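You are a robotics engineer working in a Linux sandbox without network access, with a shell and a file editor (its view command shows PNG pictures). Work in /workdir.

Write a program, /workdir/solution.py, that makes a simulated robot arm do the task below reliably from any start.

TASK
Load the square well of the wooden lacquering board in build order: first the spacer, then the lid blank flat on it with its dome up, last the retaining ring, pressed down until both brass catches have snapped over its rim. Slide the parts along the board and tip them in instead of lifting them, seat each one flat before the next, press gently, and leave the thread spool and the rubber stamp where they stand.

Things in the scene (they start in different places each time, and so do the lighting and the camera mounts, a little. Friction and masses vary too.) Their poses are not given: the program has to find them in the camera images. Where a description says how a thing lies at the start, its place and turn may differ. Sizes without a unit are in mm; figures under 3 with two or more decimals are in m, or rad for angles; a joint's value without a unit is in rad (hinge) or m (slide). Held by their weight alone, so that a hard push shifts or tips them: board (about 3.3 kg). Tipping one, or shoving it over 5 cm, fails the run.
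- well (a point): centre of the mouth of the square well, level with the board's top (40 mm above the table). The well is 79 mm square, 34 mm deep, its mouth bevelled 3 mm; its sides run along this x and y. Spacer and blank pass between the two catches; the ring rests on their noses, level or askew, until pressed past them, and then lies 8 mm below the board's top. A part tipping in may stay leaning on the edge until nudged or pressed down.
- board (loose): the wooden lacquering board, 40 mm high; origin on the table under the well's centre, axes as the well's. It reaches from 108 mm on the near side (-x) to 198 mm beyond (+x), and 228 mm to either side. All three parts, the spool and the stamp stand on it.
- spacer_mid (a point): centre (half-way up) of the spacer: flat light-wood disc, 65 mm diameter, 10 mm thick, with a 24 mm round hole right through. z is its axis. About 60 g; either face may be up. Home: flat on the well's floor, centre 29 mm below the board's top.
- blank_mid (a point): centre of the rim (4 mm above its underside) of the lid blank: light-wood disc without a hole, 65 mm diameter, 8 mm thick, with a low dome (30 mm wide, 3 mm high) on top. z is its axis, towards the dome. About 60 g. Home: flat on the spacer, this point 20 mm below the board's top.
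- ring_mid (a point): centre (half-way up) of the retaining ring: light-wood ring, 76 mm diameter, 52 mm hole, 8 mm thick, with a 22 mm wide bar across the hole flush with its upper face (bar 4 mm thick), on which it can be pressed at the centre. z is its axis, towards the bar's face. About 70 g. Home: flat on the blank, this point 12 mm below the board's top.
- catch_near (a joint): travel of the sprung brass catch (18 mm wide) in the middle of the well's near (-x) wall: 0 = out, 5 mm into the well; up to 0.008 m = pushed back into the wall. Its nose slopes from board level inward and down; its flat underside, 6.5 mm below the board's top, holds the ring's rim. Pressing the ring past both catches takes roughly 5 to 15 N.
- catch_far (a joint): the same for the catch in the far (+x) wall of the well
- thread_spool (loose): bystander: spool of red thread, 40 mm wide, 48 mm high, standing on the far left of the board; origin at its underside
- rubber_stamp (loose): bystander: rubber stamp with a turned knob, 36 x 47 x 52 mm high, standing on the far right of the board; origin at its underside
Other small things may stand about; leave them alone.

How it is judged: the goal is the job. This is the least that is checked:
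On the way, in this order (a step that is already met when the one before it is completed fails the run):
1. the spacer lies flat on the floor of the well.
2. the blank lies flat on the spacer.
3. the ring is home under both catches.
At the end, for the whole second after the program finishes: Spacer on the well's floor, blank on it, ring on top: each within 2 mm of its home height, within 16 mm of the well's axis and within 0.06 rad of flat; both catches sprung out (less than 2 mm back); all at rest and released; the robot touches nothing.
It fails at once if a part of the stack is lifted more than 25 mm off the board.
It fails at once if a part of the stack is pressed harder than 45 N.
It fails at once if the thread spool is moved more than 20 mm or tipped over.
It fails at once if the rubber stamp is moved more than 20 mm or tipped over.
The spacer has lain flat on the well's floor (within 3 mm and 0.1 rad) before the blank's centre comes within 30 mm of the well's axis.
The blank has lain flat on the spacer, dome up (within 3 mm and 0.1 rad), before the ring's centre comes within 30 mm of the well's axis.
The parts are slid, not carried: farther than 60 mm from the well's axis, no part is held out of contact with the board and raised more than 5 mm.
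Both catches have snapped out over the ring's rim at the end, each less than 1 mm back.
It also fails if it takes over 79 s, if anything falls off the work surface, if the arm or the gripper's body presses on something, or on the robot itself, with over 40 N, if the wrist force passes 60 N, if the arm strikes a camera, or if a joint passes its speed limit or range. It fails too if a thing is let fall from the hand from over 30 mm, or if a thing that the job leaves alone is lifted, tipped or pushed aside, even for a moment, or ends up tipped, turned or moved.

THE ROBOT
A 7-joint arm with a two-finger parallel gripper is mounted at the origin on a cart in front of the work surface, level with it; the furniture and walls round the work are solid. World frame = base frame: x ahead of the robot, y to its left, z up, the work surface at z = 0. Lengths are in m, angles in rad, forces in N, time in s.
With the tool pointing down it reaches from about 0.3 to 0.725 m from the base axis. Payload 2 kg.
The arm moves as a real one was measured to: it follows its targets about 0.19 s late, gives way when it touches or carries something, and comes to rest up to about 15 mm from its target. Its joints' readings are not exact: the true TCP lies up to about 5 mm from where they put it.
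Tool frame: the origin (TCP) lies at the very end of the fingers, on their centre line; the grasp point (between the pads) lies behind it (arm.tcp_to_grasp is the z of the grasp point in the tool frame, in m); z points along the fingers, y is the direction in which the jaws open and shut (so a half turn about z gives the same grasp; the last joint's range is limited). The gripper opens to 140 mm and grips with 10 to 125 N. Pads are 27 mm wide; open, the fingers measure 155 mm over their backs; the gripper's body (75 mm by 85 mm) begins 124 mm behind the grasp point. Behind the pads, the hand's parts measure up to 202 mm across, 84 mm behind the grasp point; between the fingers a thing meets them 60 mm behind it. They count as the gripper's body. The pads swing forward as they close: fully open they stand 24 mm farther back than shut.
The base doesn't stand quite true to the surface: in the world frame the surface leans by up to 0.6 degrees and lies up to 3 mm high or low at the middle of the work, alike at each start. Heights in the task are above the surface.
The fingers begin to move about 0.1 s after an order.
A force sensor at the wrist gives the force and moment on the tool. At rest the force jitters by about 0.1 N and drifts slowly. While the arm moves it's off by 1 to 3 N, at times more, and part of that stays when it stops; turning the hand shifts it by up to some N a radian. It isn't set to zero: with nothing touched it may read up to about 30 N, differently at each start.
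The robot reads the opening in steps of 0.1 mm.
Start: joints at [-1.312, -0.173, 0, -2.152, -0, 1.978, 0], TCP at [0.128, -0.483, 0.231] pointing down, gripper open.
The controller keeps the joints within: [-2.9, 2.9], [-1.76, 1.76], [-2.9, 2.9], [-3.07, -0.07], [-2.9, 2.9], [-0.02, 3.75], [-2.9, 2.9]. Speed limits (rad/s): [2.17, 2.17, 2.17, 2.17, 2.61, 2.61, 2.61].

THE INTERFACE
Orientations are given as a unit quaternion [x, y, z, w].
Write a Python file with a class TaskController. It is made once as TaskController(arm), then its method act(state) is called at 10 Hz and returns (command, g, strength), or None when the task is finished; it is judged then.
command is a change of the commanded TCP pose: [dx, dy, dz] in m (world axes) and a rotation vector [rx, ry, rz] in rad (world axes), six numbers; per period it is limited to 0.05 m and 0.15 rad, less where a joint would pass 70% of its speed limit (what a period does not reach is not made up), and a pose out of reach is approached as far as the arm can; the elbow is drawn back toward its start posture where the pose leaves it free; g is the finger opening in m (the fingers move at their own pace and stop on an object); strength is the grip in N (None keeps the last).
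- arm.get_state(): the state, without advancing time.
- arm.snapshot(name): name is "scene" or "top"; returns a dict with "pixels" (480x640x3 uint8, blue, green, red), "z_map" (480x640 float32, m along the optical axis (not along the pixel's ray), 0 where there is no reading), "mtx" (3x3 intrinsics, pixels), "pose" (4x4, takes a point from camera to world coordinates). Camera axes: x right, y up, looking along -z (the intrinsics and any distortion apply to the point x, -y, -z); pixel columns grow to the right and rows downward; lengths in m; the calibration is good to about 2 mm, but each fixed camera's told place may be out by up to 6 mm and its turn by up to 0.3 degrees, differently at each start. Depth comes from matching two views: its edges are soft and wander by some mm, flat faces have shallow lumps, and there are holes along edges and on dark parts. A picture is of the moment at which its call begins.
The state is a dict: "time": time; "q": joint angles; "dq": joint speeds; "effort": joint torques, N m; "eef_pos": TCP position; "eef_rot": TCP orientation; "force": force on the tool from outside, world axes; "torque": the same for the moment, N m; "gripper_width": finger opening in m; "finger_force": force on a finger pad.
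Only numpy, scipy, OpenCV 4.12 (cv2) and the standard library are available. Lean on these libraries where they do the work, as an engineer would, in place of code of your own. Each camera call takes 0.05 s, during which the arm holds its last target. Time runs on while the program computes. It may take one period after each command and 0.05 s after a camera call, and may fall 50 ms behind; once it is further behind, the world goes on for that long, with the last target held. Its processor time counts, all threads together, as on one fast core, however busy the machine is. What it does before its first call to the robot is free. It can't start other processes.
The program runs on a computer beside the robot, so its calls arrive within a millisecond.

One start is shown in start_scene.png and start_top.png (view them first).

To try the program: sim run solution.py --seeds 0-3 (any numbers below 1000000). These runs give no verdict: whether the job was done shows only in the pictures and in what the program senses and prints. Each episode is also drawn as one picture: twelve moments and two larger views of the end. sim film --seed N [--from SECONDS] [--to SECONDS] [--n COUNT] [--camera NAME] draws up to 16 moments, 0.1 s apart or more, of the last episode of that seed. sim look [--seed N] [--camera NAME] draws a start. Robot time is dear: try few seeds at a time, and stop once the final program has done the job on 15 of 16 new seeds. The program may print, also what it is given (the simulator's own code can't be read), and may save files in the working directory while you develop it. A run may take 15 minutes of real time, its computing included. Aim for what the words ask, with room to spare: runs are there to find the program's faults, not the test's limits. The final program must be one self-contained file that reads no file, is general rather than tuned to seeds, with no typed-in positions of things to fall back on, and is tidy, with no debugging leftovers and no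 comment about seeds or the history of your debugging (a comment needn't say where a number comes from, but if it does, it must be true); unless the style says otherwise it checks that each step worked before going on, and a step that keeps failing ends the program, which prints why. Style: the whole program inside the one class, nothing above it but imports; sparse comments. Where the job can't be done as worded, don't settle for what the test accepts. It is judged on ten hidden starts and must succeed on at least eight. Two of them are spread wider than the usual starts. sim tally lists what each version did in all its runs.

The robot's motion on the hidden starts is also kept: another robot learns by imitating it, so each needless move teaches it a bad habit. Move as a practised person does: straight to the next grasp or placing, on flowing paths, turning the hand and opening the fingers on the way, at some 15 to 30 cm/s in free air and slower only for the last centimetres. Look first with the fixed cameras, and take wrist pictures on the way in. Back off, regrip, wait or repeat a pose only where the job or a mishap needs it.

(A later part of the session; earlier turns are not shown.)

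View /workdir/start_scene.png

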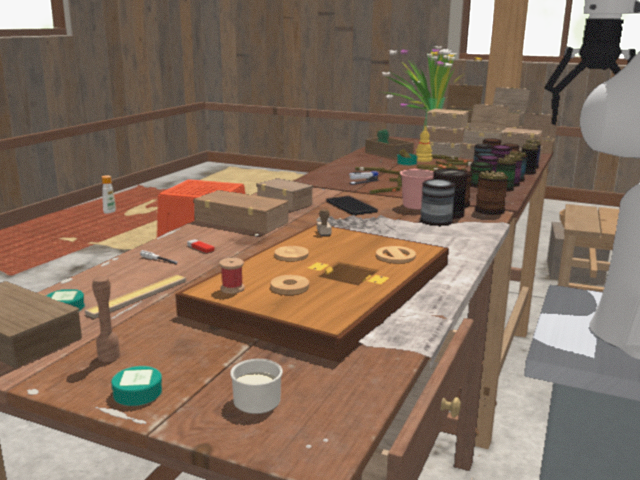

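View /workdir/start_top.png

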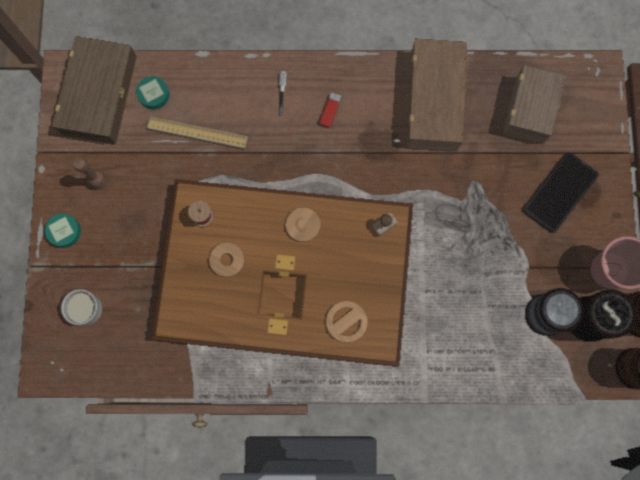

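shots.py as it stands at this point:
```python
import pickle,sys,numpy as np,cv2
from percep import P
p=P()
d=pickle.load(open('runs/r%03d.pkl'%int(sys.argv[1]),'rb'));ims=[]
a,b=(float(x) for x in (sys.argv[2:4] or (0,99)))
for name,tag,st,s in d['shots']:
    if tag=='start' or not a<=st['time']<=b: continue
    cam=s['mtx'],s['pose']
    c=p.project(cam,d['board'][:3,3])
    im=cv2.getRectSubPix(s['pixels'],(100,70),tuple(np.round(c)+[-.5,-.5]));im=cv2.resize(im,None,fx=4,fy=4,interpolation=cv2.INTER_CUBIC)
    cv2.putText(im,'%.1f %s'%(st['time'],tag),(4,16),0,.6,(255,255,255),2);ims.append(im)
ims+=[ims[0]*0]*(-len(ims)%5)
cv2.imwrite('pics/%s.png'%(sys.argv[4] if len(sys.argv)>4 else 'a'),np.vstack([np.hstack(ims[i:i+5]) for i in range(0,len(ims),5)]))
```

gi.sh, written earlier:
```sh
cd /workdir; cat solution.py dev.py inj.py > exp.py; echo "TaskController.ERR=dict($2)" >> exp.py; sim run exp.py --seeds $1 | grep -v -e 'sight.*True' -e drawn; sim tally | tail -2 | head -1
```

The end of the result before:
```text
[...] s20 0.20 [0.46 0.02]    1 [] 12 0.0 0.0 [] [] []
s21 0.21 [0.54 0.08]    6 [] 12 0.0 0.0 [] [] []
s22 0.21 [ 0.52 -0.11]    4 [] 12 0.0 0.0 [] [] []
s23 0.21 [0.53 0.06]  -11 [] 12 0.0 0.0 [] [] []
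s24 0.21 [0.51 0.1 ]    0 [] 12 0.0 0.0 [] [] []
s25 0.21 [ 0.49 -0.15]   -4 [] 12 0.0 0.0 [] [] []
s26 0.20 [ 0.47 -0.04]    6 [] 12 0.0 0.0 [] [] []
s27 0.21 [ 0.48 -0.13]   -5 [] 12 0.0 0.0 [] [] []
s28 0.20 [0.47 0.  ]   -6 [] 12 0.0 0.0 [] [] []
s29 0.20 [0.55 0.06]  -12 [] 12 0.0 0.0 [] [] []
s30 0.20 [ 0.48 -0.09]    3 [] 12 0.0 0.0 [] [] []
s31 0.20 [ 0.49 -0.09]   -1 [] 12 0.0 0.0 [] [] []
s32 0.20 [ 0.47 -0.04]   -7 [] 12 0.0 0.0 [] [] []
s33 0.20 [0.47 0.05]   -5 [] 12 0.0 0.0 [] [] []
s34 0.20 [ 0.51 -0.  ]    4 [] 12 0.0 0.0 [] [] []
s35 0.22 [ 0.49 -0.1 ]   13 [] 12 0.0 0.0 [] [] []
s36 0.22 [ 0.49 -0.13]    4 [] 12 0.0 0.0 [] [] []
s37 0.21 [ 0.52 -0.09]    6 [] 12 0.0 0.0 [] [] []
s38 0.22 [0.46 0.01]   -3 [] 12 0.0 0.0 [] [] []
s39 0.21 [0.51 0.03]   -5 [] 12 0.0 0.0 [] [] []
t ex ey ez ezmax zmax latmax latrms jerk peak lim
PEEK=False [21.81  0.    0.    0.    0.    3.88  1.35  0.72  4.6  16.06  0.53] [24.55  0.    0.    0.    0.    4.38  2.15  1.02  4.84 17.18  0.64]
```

```bash
cd /workdir && bash gi.sh 14 "spacer=(0,16),blank=(-22,0)"
```

```text
seed 14: ran (24.42 s, 0.23 s of it while the program computed)
  peaks (forces smoothed over 0.04 s; joint_speed as a share of its limit): {'wrist_N': 16.64, 'joint_speed': 0.63}
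  printed:
    spacer [101.  15.] heading [-152. -180.] {}
    blank [-16. 136.] heading [-79. -90.] {}
    ring [ 63. -97.] heading [155.  90.] {}
    Spacer, blank and ring are seated.
    saved 15
1 run
version 14, exp.py: 1 runs, on seeds 14; peak wrist force 17 N, highest fall 6 mm, largest shift of a thing to be left alone 0 mm
```

```bash
cd /workdir && ls -t | head; ls -t runs pics | head -20; python3 shots.py 15 23 30 e; sim film --seed 14 --from 5 --to 20 --n 16
```

```text
pics
runs
exp.py
mock.py
dev.py
solution.py
t10.py
gi.sh
inj.py
cal.py
pics:
film_57_14.png
b.png
a.png
c.png
film_56_3.png
film_55_20.png
film_54_8.png
part_3_8.png
film_53_8.png
film_52_23.png
film_51_23.png
film_51_9.png
part_2_23.png
film_49_23.png
film_49_11.png
film_49_9.png
film_49_8.png
film_13_2.png
film_13_0.png
picture: /workdir/pics/part_4_14.png
```

View /workdir/pics/part_4_14.png

View /workdir/pics/e.png

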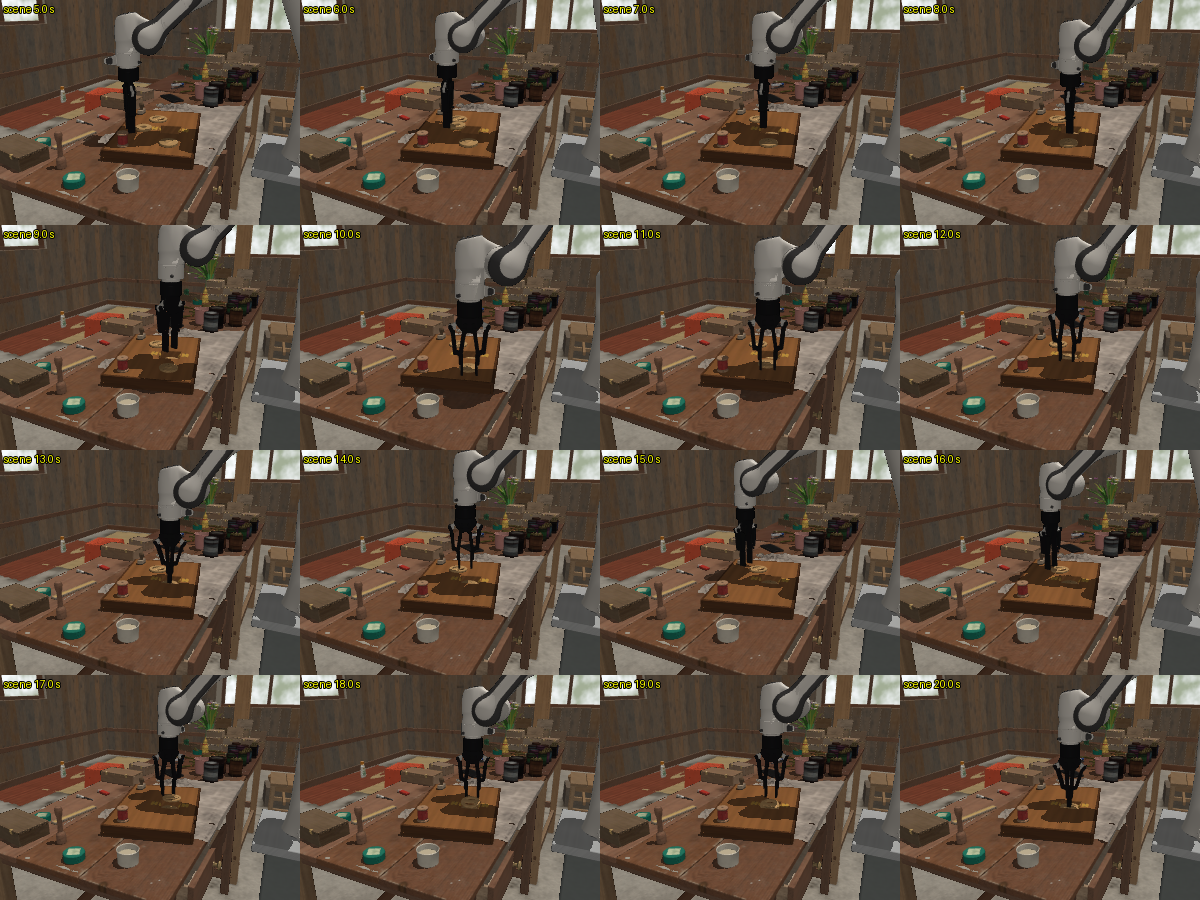

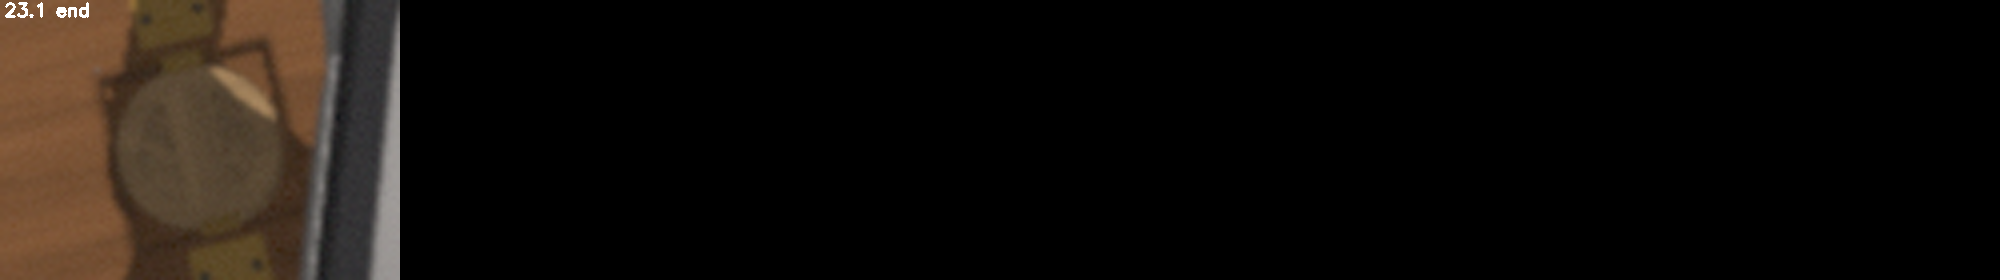

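```bash
cd /workdir && sim run solution.py --seeds 100-103
```

```text
seed 100: ran (22.19 s, 0.24 s of it while the program computed)
  peaks (forces smoothed over 0.04 s; joint_speed as a share of its limit): {'wrist_N': 16.72, 'joint_speed': 0.39}
  printed:
    Spacer, blank and ring are seated.
seed 101: ran (21.07 s, 0.23 s of it while the program computed)
  peaks (forces smoothed over 0.04 s; joint_speed as a share of its limit): {'wrist_N': 18.21, 'joint_speed': 0.47}
  printed:
    Spacer, blank and ring are seated.
seed 102: ran (23.08 s, 0.23 s of it while the program computed)
  peaks (forces smoothed over 0.04 s; joint_speed as a share of its limit): {'wrist_N': 18.99, 'joint_speed': 0.47}
  printed:
    Spacer, blank and ring are seated.
seed 103: ran (22.37 s, 0.23 s of it while the program computed)
  peaks (forces smoothed over 0.04 s; joint_speed as a share of its limit): {'wrist_N': 18.05, 'joint_speed': 0.41}
  printed:
    Spacer, blank and ring are seated.
seed 100 drawn, picture: /workdir/pics/film_61_100.png
seed 101 drawn, picture: /workdir/pics/film_61_101.png
seed 102 drawn, picture: /workdir/pics/film_61_102.png
seed 103 drawn, picture: /workdir/pics/film_61_103.png
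4 run
```

View /workdir/pics/film_61_100.png

```bash
cd /workdir && sim tally | tail -3; python3 -c "
import cv2;print(cv2.imread('pics/film_61_100.png').shape)"
```

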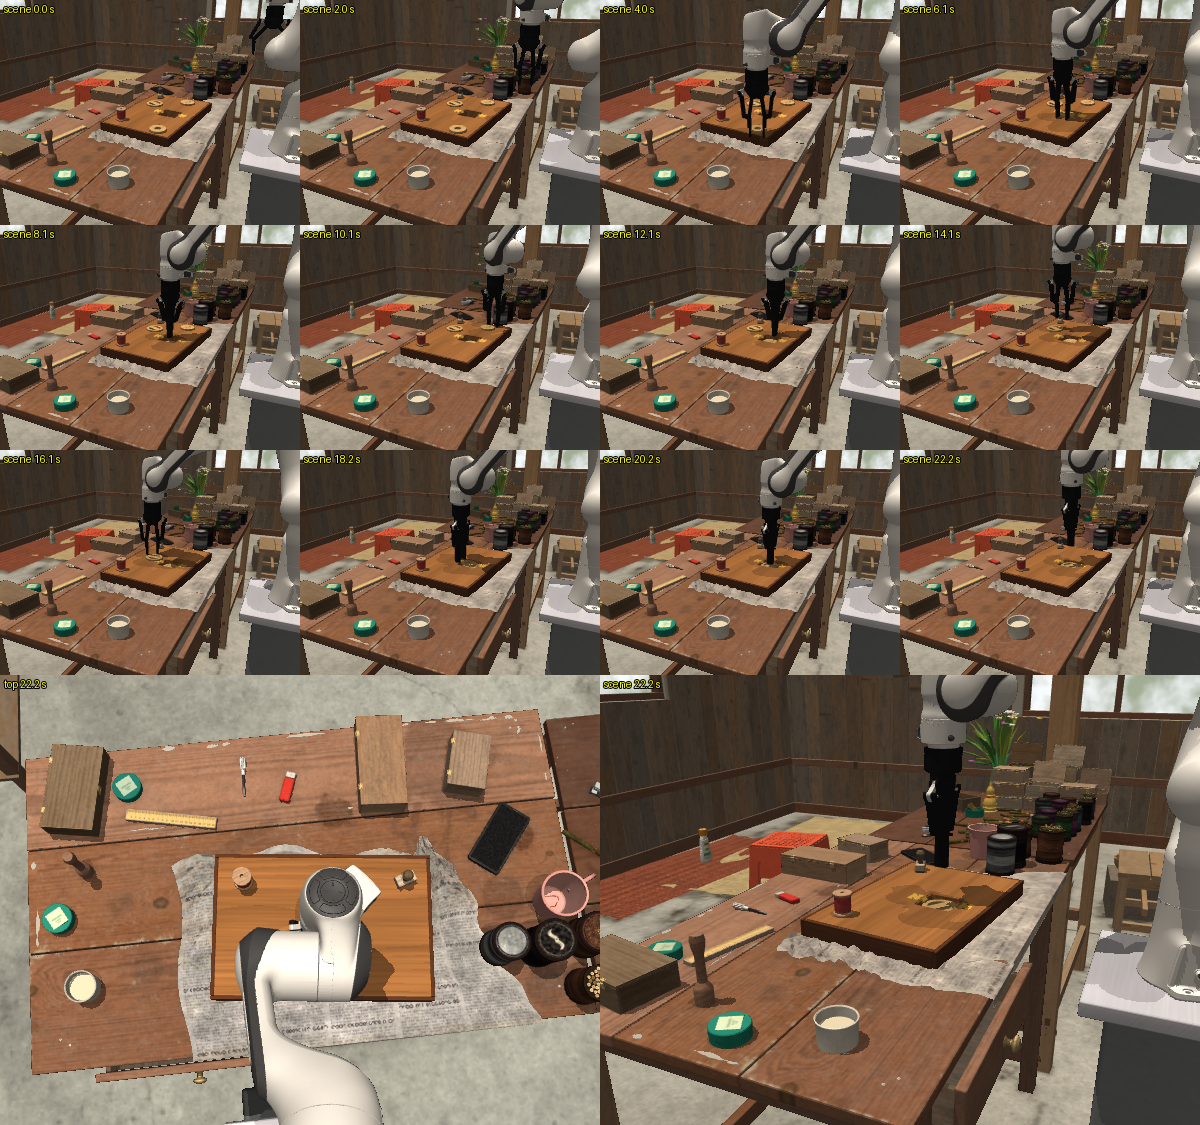

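```text
version 13, exp.py: 1 runs, on seeds 3; peak wrist force 29 N, highest fall 4 mm, largest shift of a thing to be left alone 0 mm
version 14, exp.py: 1 runs, on seeds 14; peak wrist force 17 N, highest fall 6 mm, largest shift of a thing to be left alone 0 mm
version 15, solution.py as it stands: 4 runs, on seeds 100-103; peak wrist force 19 N, highest fall 8 mm, largest shift of a thing to be left alone 0 mm
(1125, 1200, 3)
```

```bash
cd /workdir && sim run solution.py --seeds 104-109 | grep -v drawn; cat > ends.py <<'E'
import cv2,glob,sys,numpy as np
ims=[]
for s in range(int(sys.argv[1]),int(sys.argv[2])+1):
    f=sorted(glob.glob('pics/film_*_%d.png'%s))[-1];im=cv2.imread(f)[675+150:675+310,600+170:600+450]
    im=cv2.resize(im,None,fx=2.4,fy=2.4,interpolation=cv2.INTER_CUBIC);im=cv2.convertScaleAbs(im,alpha=1.3);cv2.putText(im,str(s),(5,25),0,.8,(0,255,255),2);ims.append(im)
while len(ims)%3: ims.append(ims[0]*0)
cv2.imwrite('pics/ends.png',np.vstack([np.hstack(ims[i:i+3]) for i in range(0,len(ims),3)]))
E
python3 ends.py 100 109
```

```text
seed 104: ran (22.59 s, 0.24 s of it while the program computed)
  peaks (forces smoothed over 0.04 s; joint_speed as a share of its limit): {'wrist_N': 17.14, 'joint_speed': 0.63}
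  printed:
    Spacer, blank and ring are seated.
seed 105: ran (22.65 s, 0.2 s of it while the program computed)
  peaks (forces smoothed over 0.04 s; joint_speed as a share of its limit): {'wrist_N': 17.59, 'joint_speed': 0.34}
  printed:
    Spacer, blank and ring are seated.
seed 106: ran (22.98 s, 0.23 s of it while the program computed)
  peaks (forces smoothed over 0.04 s; joint_speed as a share of its limit): {'wrist_N': 17.28, 'joint_speed': 0.64}
  printed:
    Spacer, blank and ring are seated.
seed 107: ran (21.37 s, 0.23 s of it while the program computed)
  peaks (forces smoothed over 0.04 s; joint_speed as a share of its limit): {'wrist_N': 17.34, 'joint_speed': 0.61}
  printed:
    Spacer, blank and ring are seated.
seed 108: ran (20.96 s, 0.21 s of it while the program computed)
  peaks (forces smoothed over 0.04 s; joint_speed as a share of its limit): {'wrist_N': 16.68, 'joint_speed': 0.51}
  printed:
    Spacer, blank and ring are seated.
seed 109: ran (24.86 s, 0.21 s of it while the program computed)
  peaks (forces smoothed over 0.04 s; joint_speed as a share of its limit): {'wrist_N': 18.72, 'joint_speed': 0.44}
  printed:
    Spacer, blank and ring are seated.
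6 run
```

View /workdir/pics/ends.png

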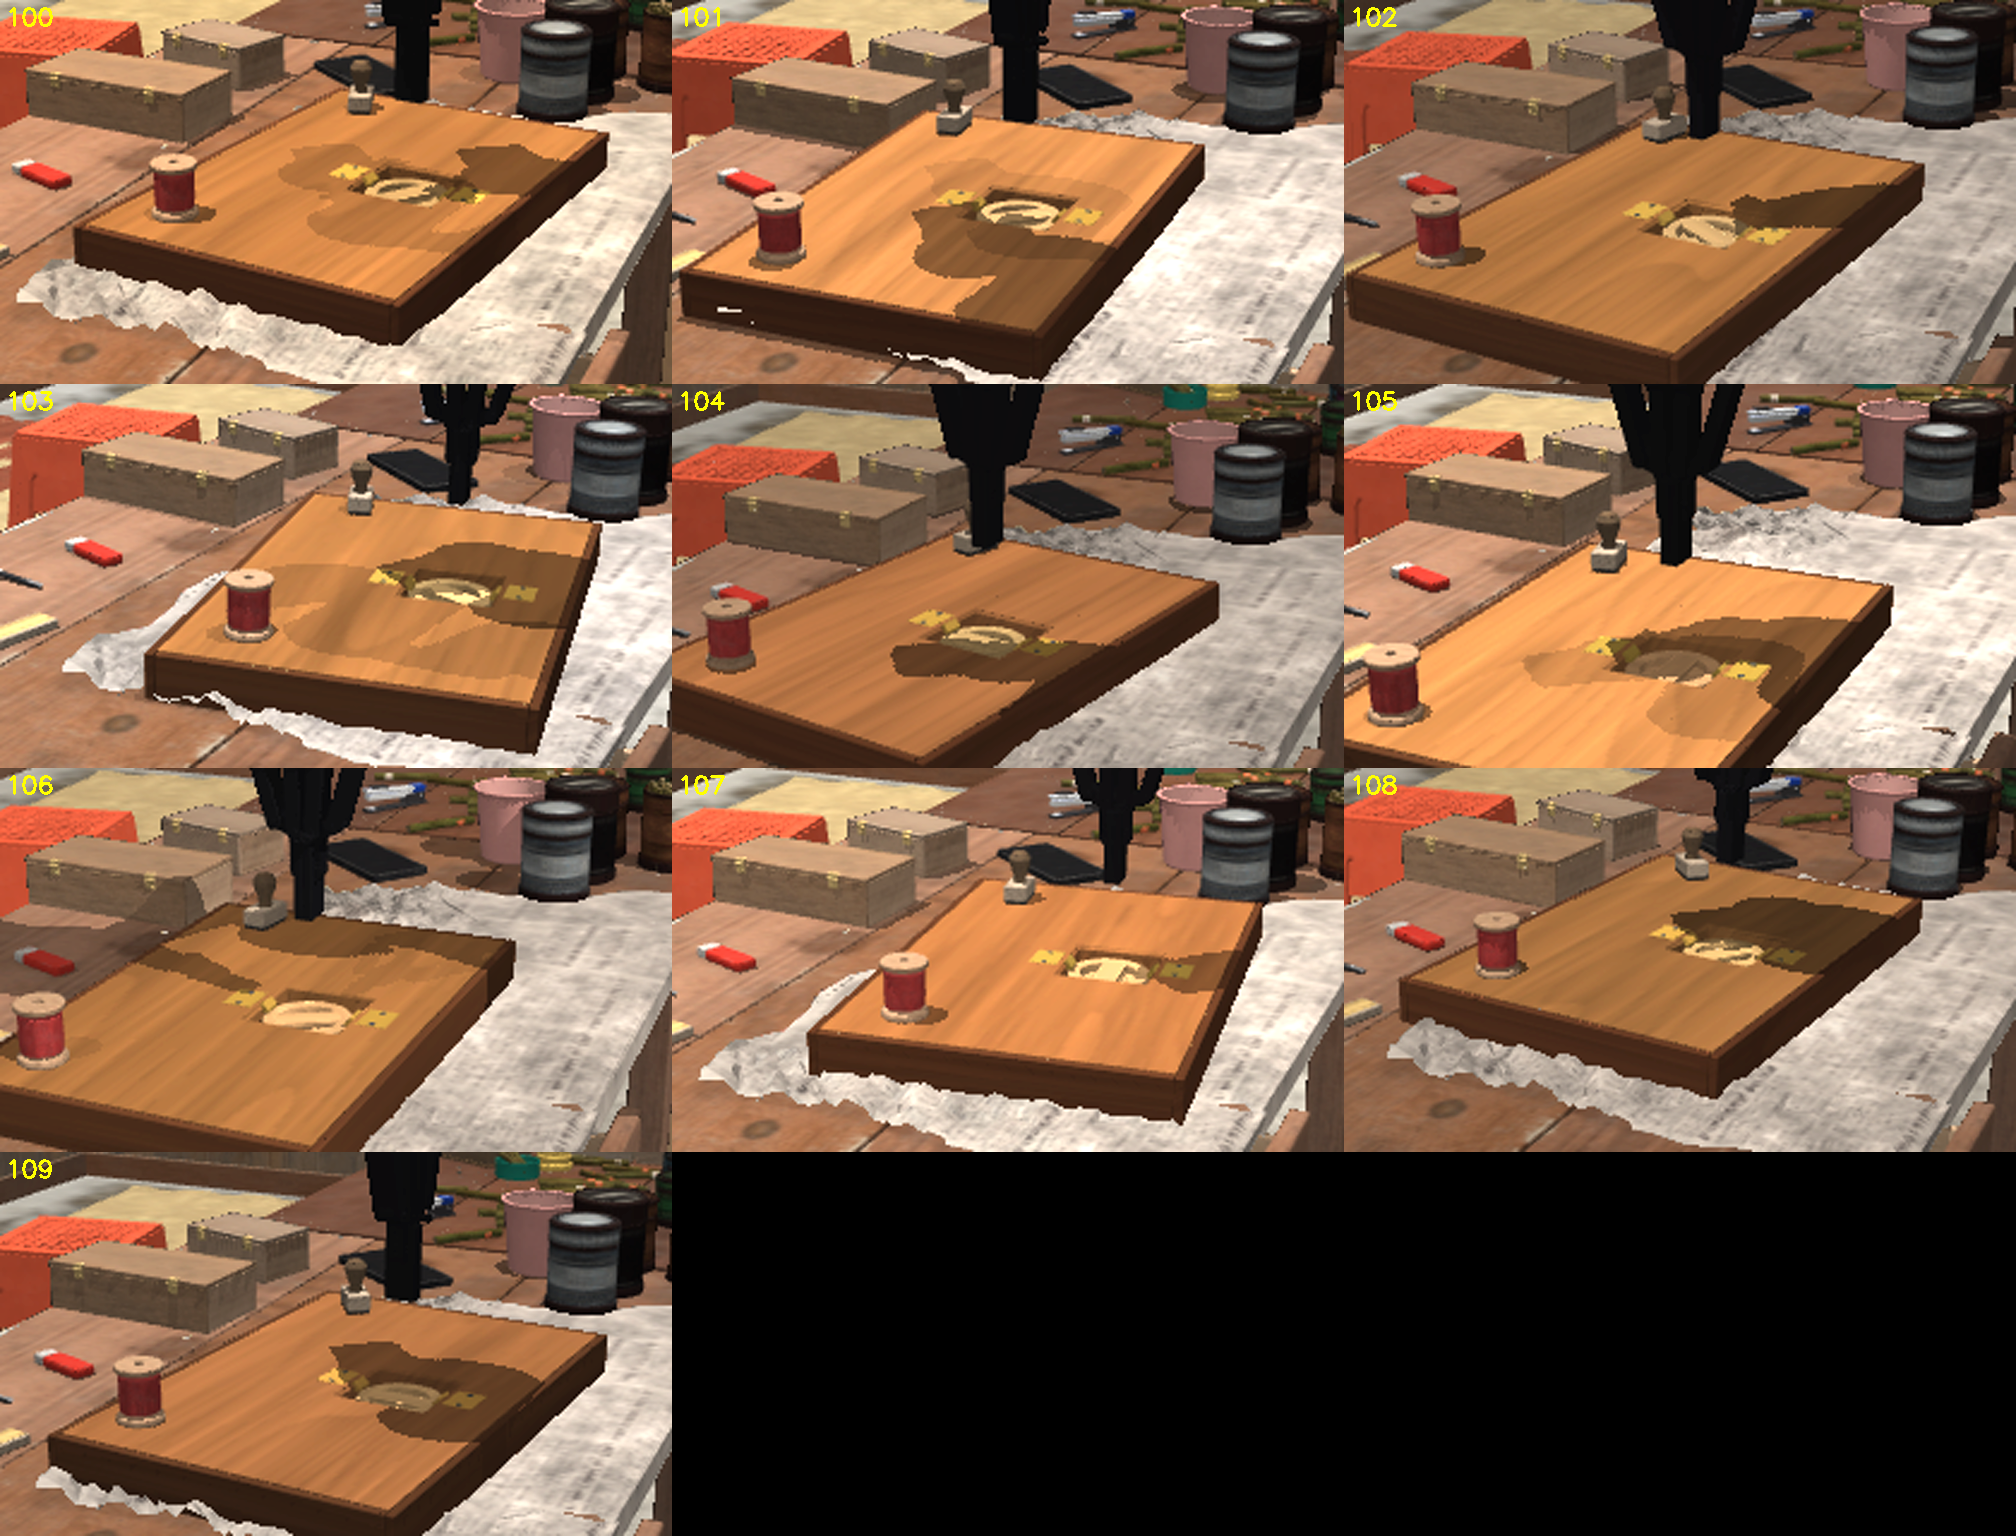

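```bash
cd /workdir && sim run solution.py --seeds 110-115 | grep -v drawn; python3 ends.py 110 115; sim tally | tail -2
```

```text
seed 110: ran (22.68 s, 0.23 s of it while the program computed)
  peaks (forces smoothed over 0.04 s; joint_speed as a share of its limit): {'wrist_N': 17.41, 'joint_speed': 0.37}
  printed:
    Spacer, blank and ring are seated.
seed 111: ran (23.17 s, 0.22 s of it while the program computed)
  peaks (forces smoothed over 0.04 s; joint_speed as a share of its limit): {'wrist_N': 18.02, 'joint_speed': 0.47}
  printed:
    Spacer, blank and ring are seated.
seed 112: ran (21.98 s, 0.23 s of it while the program computed)
  peaks (forces smoothed over 0.04 s; joint_speed as a share of its limit): {'wrist_N': 18.02, 'joint_speed': 0.35}
  printed:
    Spacer, blank and ring are seated.
seed 113: ran (31.09 s, 0.39 s of it while the program computed)
  peaks (forces smoothed over 0.04 s; joint_speed as a share of its limit): {'wrist_N': 25.97, 'joint_speed': 0.61}
  printed:
    The ring, attempt 1: the fingers stopped +9 mm from its home height.
    Spacer, blank and ring are seated.
seed 114: ran (22.37 s, 0.22 s of it while the program computed)
  peaks (forces smoothed over 0.04 s; joint_speed as a share of its limit): {'wrist_N': 17.17, 'joint_speed': 0.52}
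  printed:
    Spacer, blank and ring are seated.
seed 115: ran (23.98 s, 0.23 s of it while the program computed)
  peaks (forces smoothed over 0.04 s; joint_speed as a share of its limit): {'wrist_N': 17.66, 'joint_speed': 0.54}
  printed:
    Spacer, blank and ring are seated.
6 run
version 14, exp.py: 1 runs, on seeds 14; peak wrist force 17 N, highest fall 6 mm, largest shift of a thing to be left alone 0 mm
version 15, solution.py as it stands: 16 runs, on seeds 100-115; peak wrist force 26 N, highest fall 8 mm, largest shift of a thing to be left alone 0 mm
```

View /workdir/pics/ends.png

```bash
cd /workdir && sim film --seed 113 --from 17 --to 31 --n 16
```

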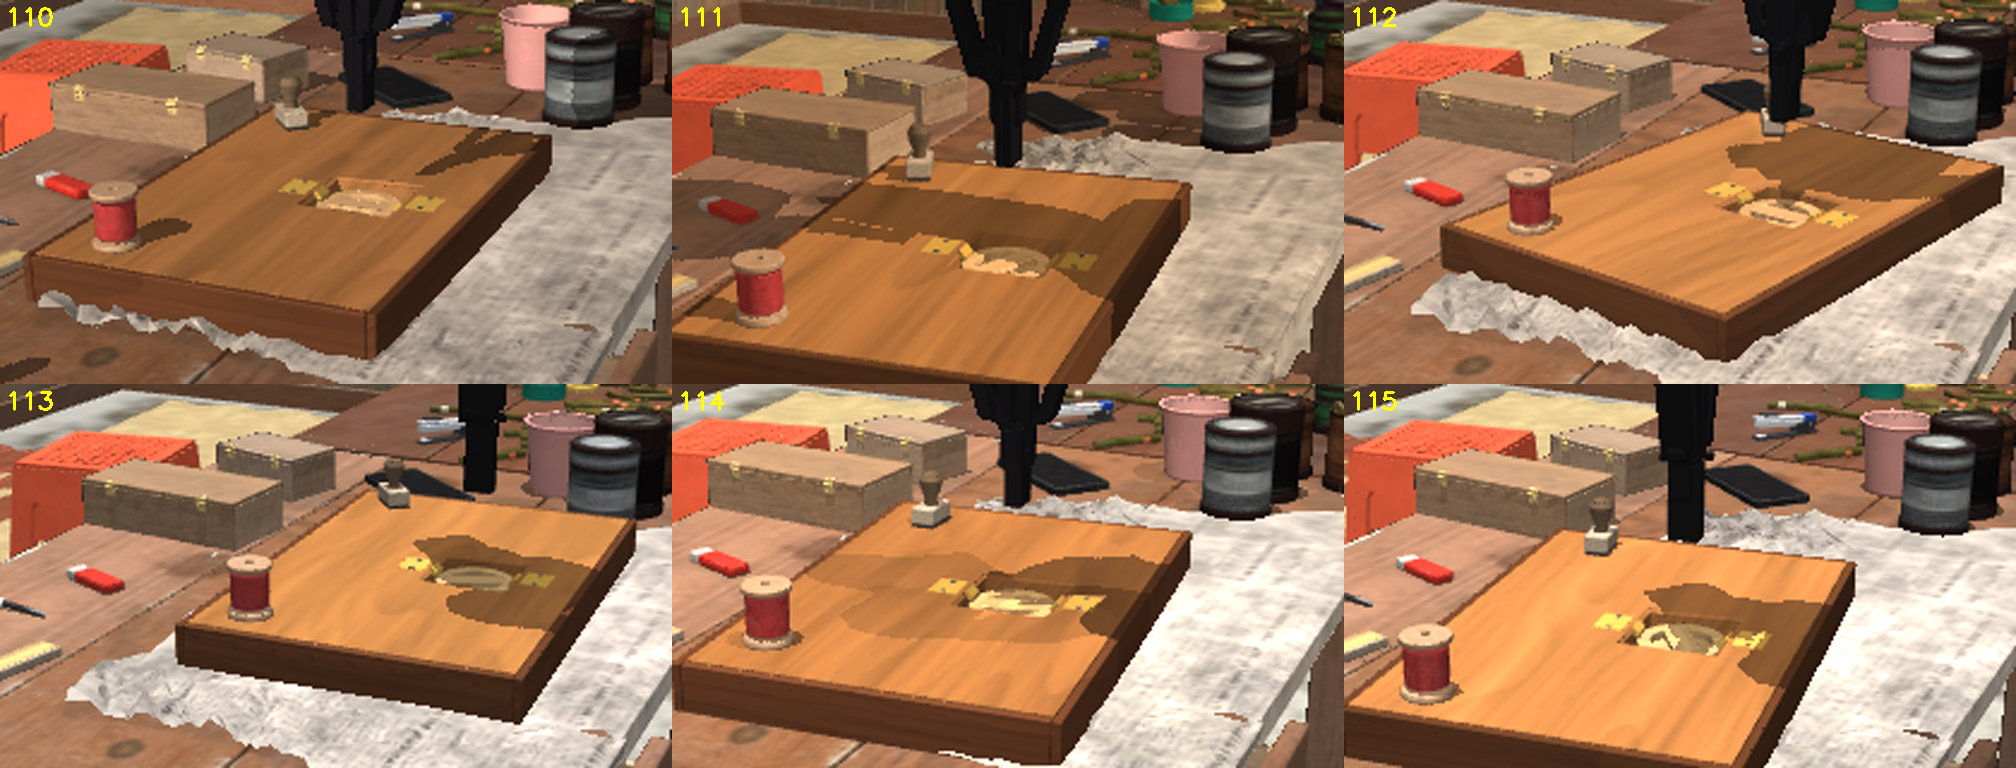

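```text
picture: /workdir/pics/part_5_113.png
```

View /workdir/pics/part_5_113.png

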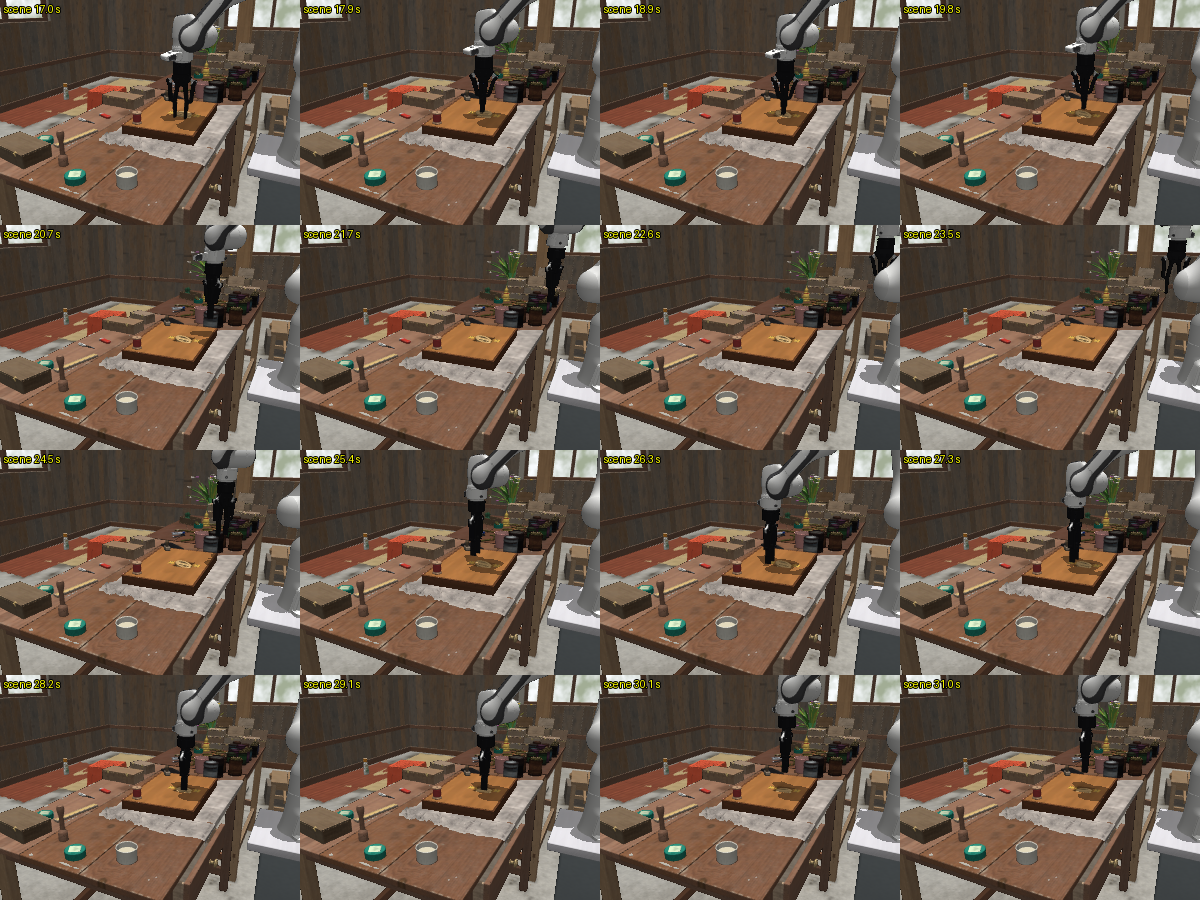

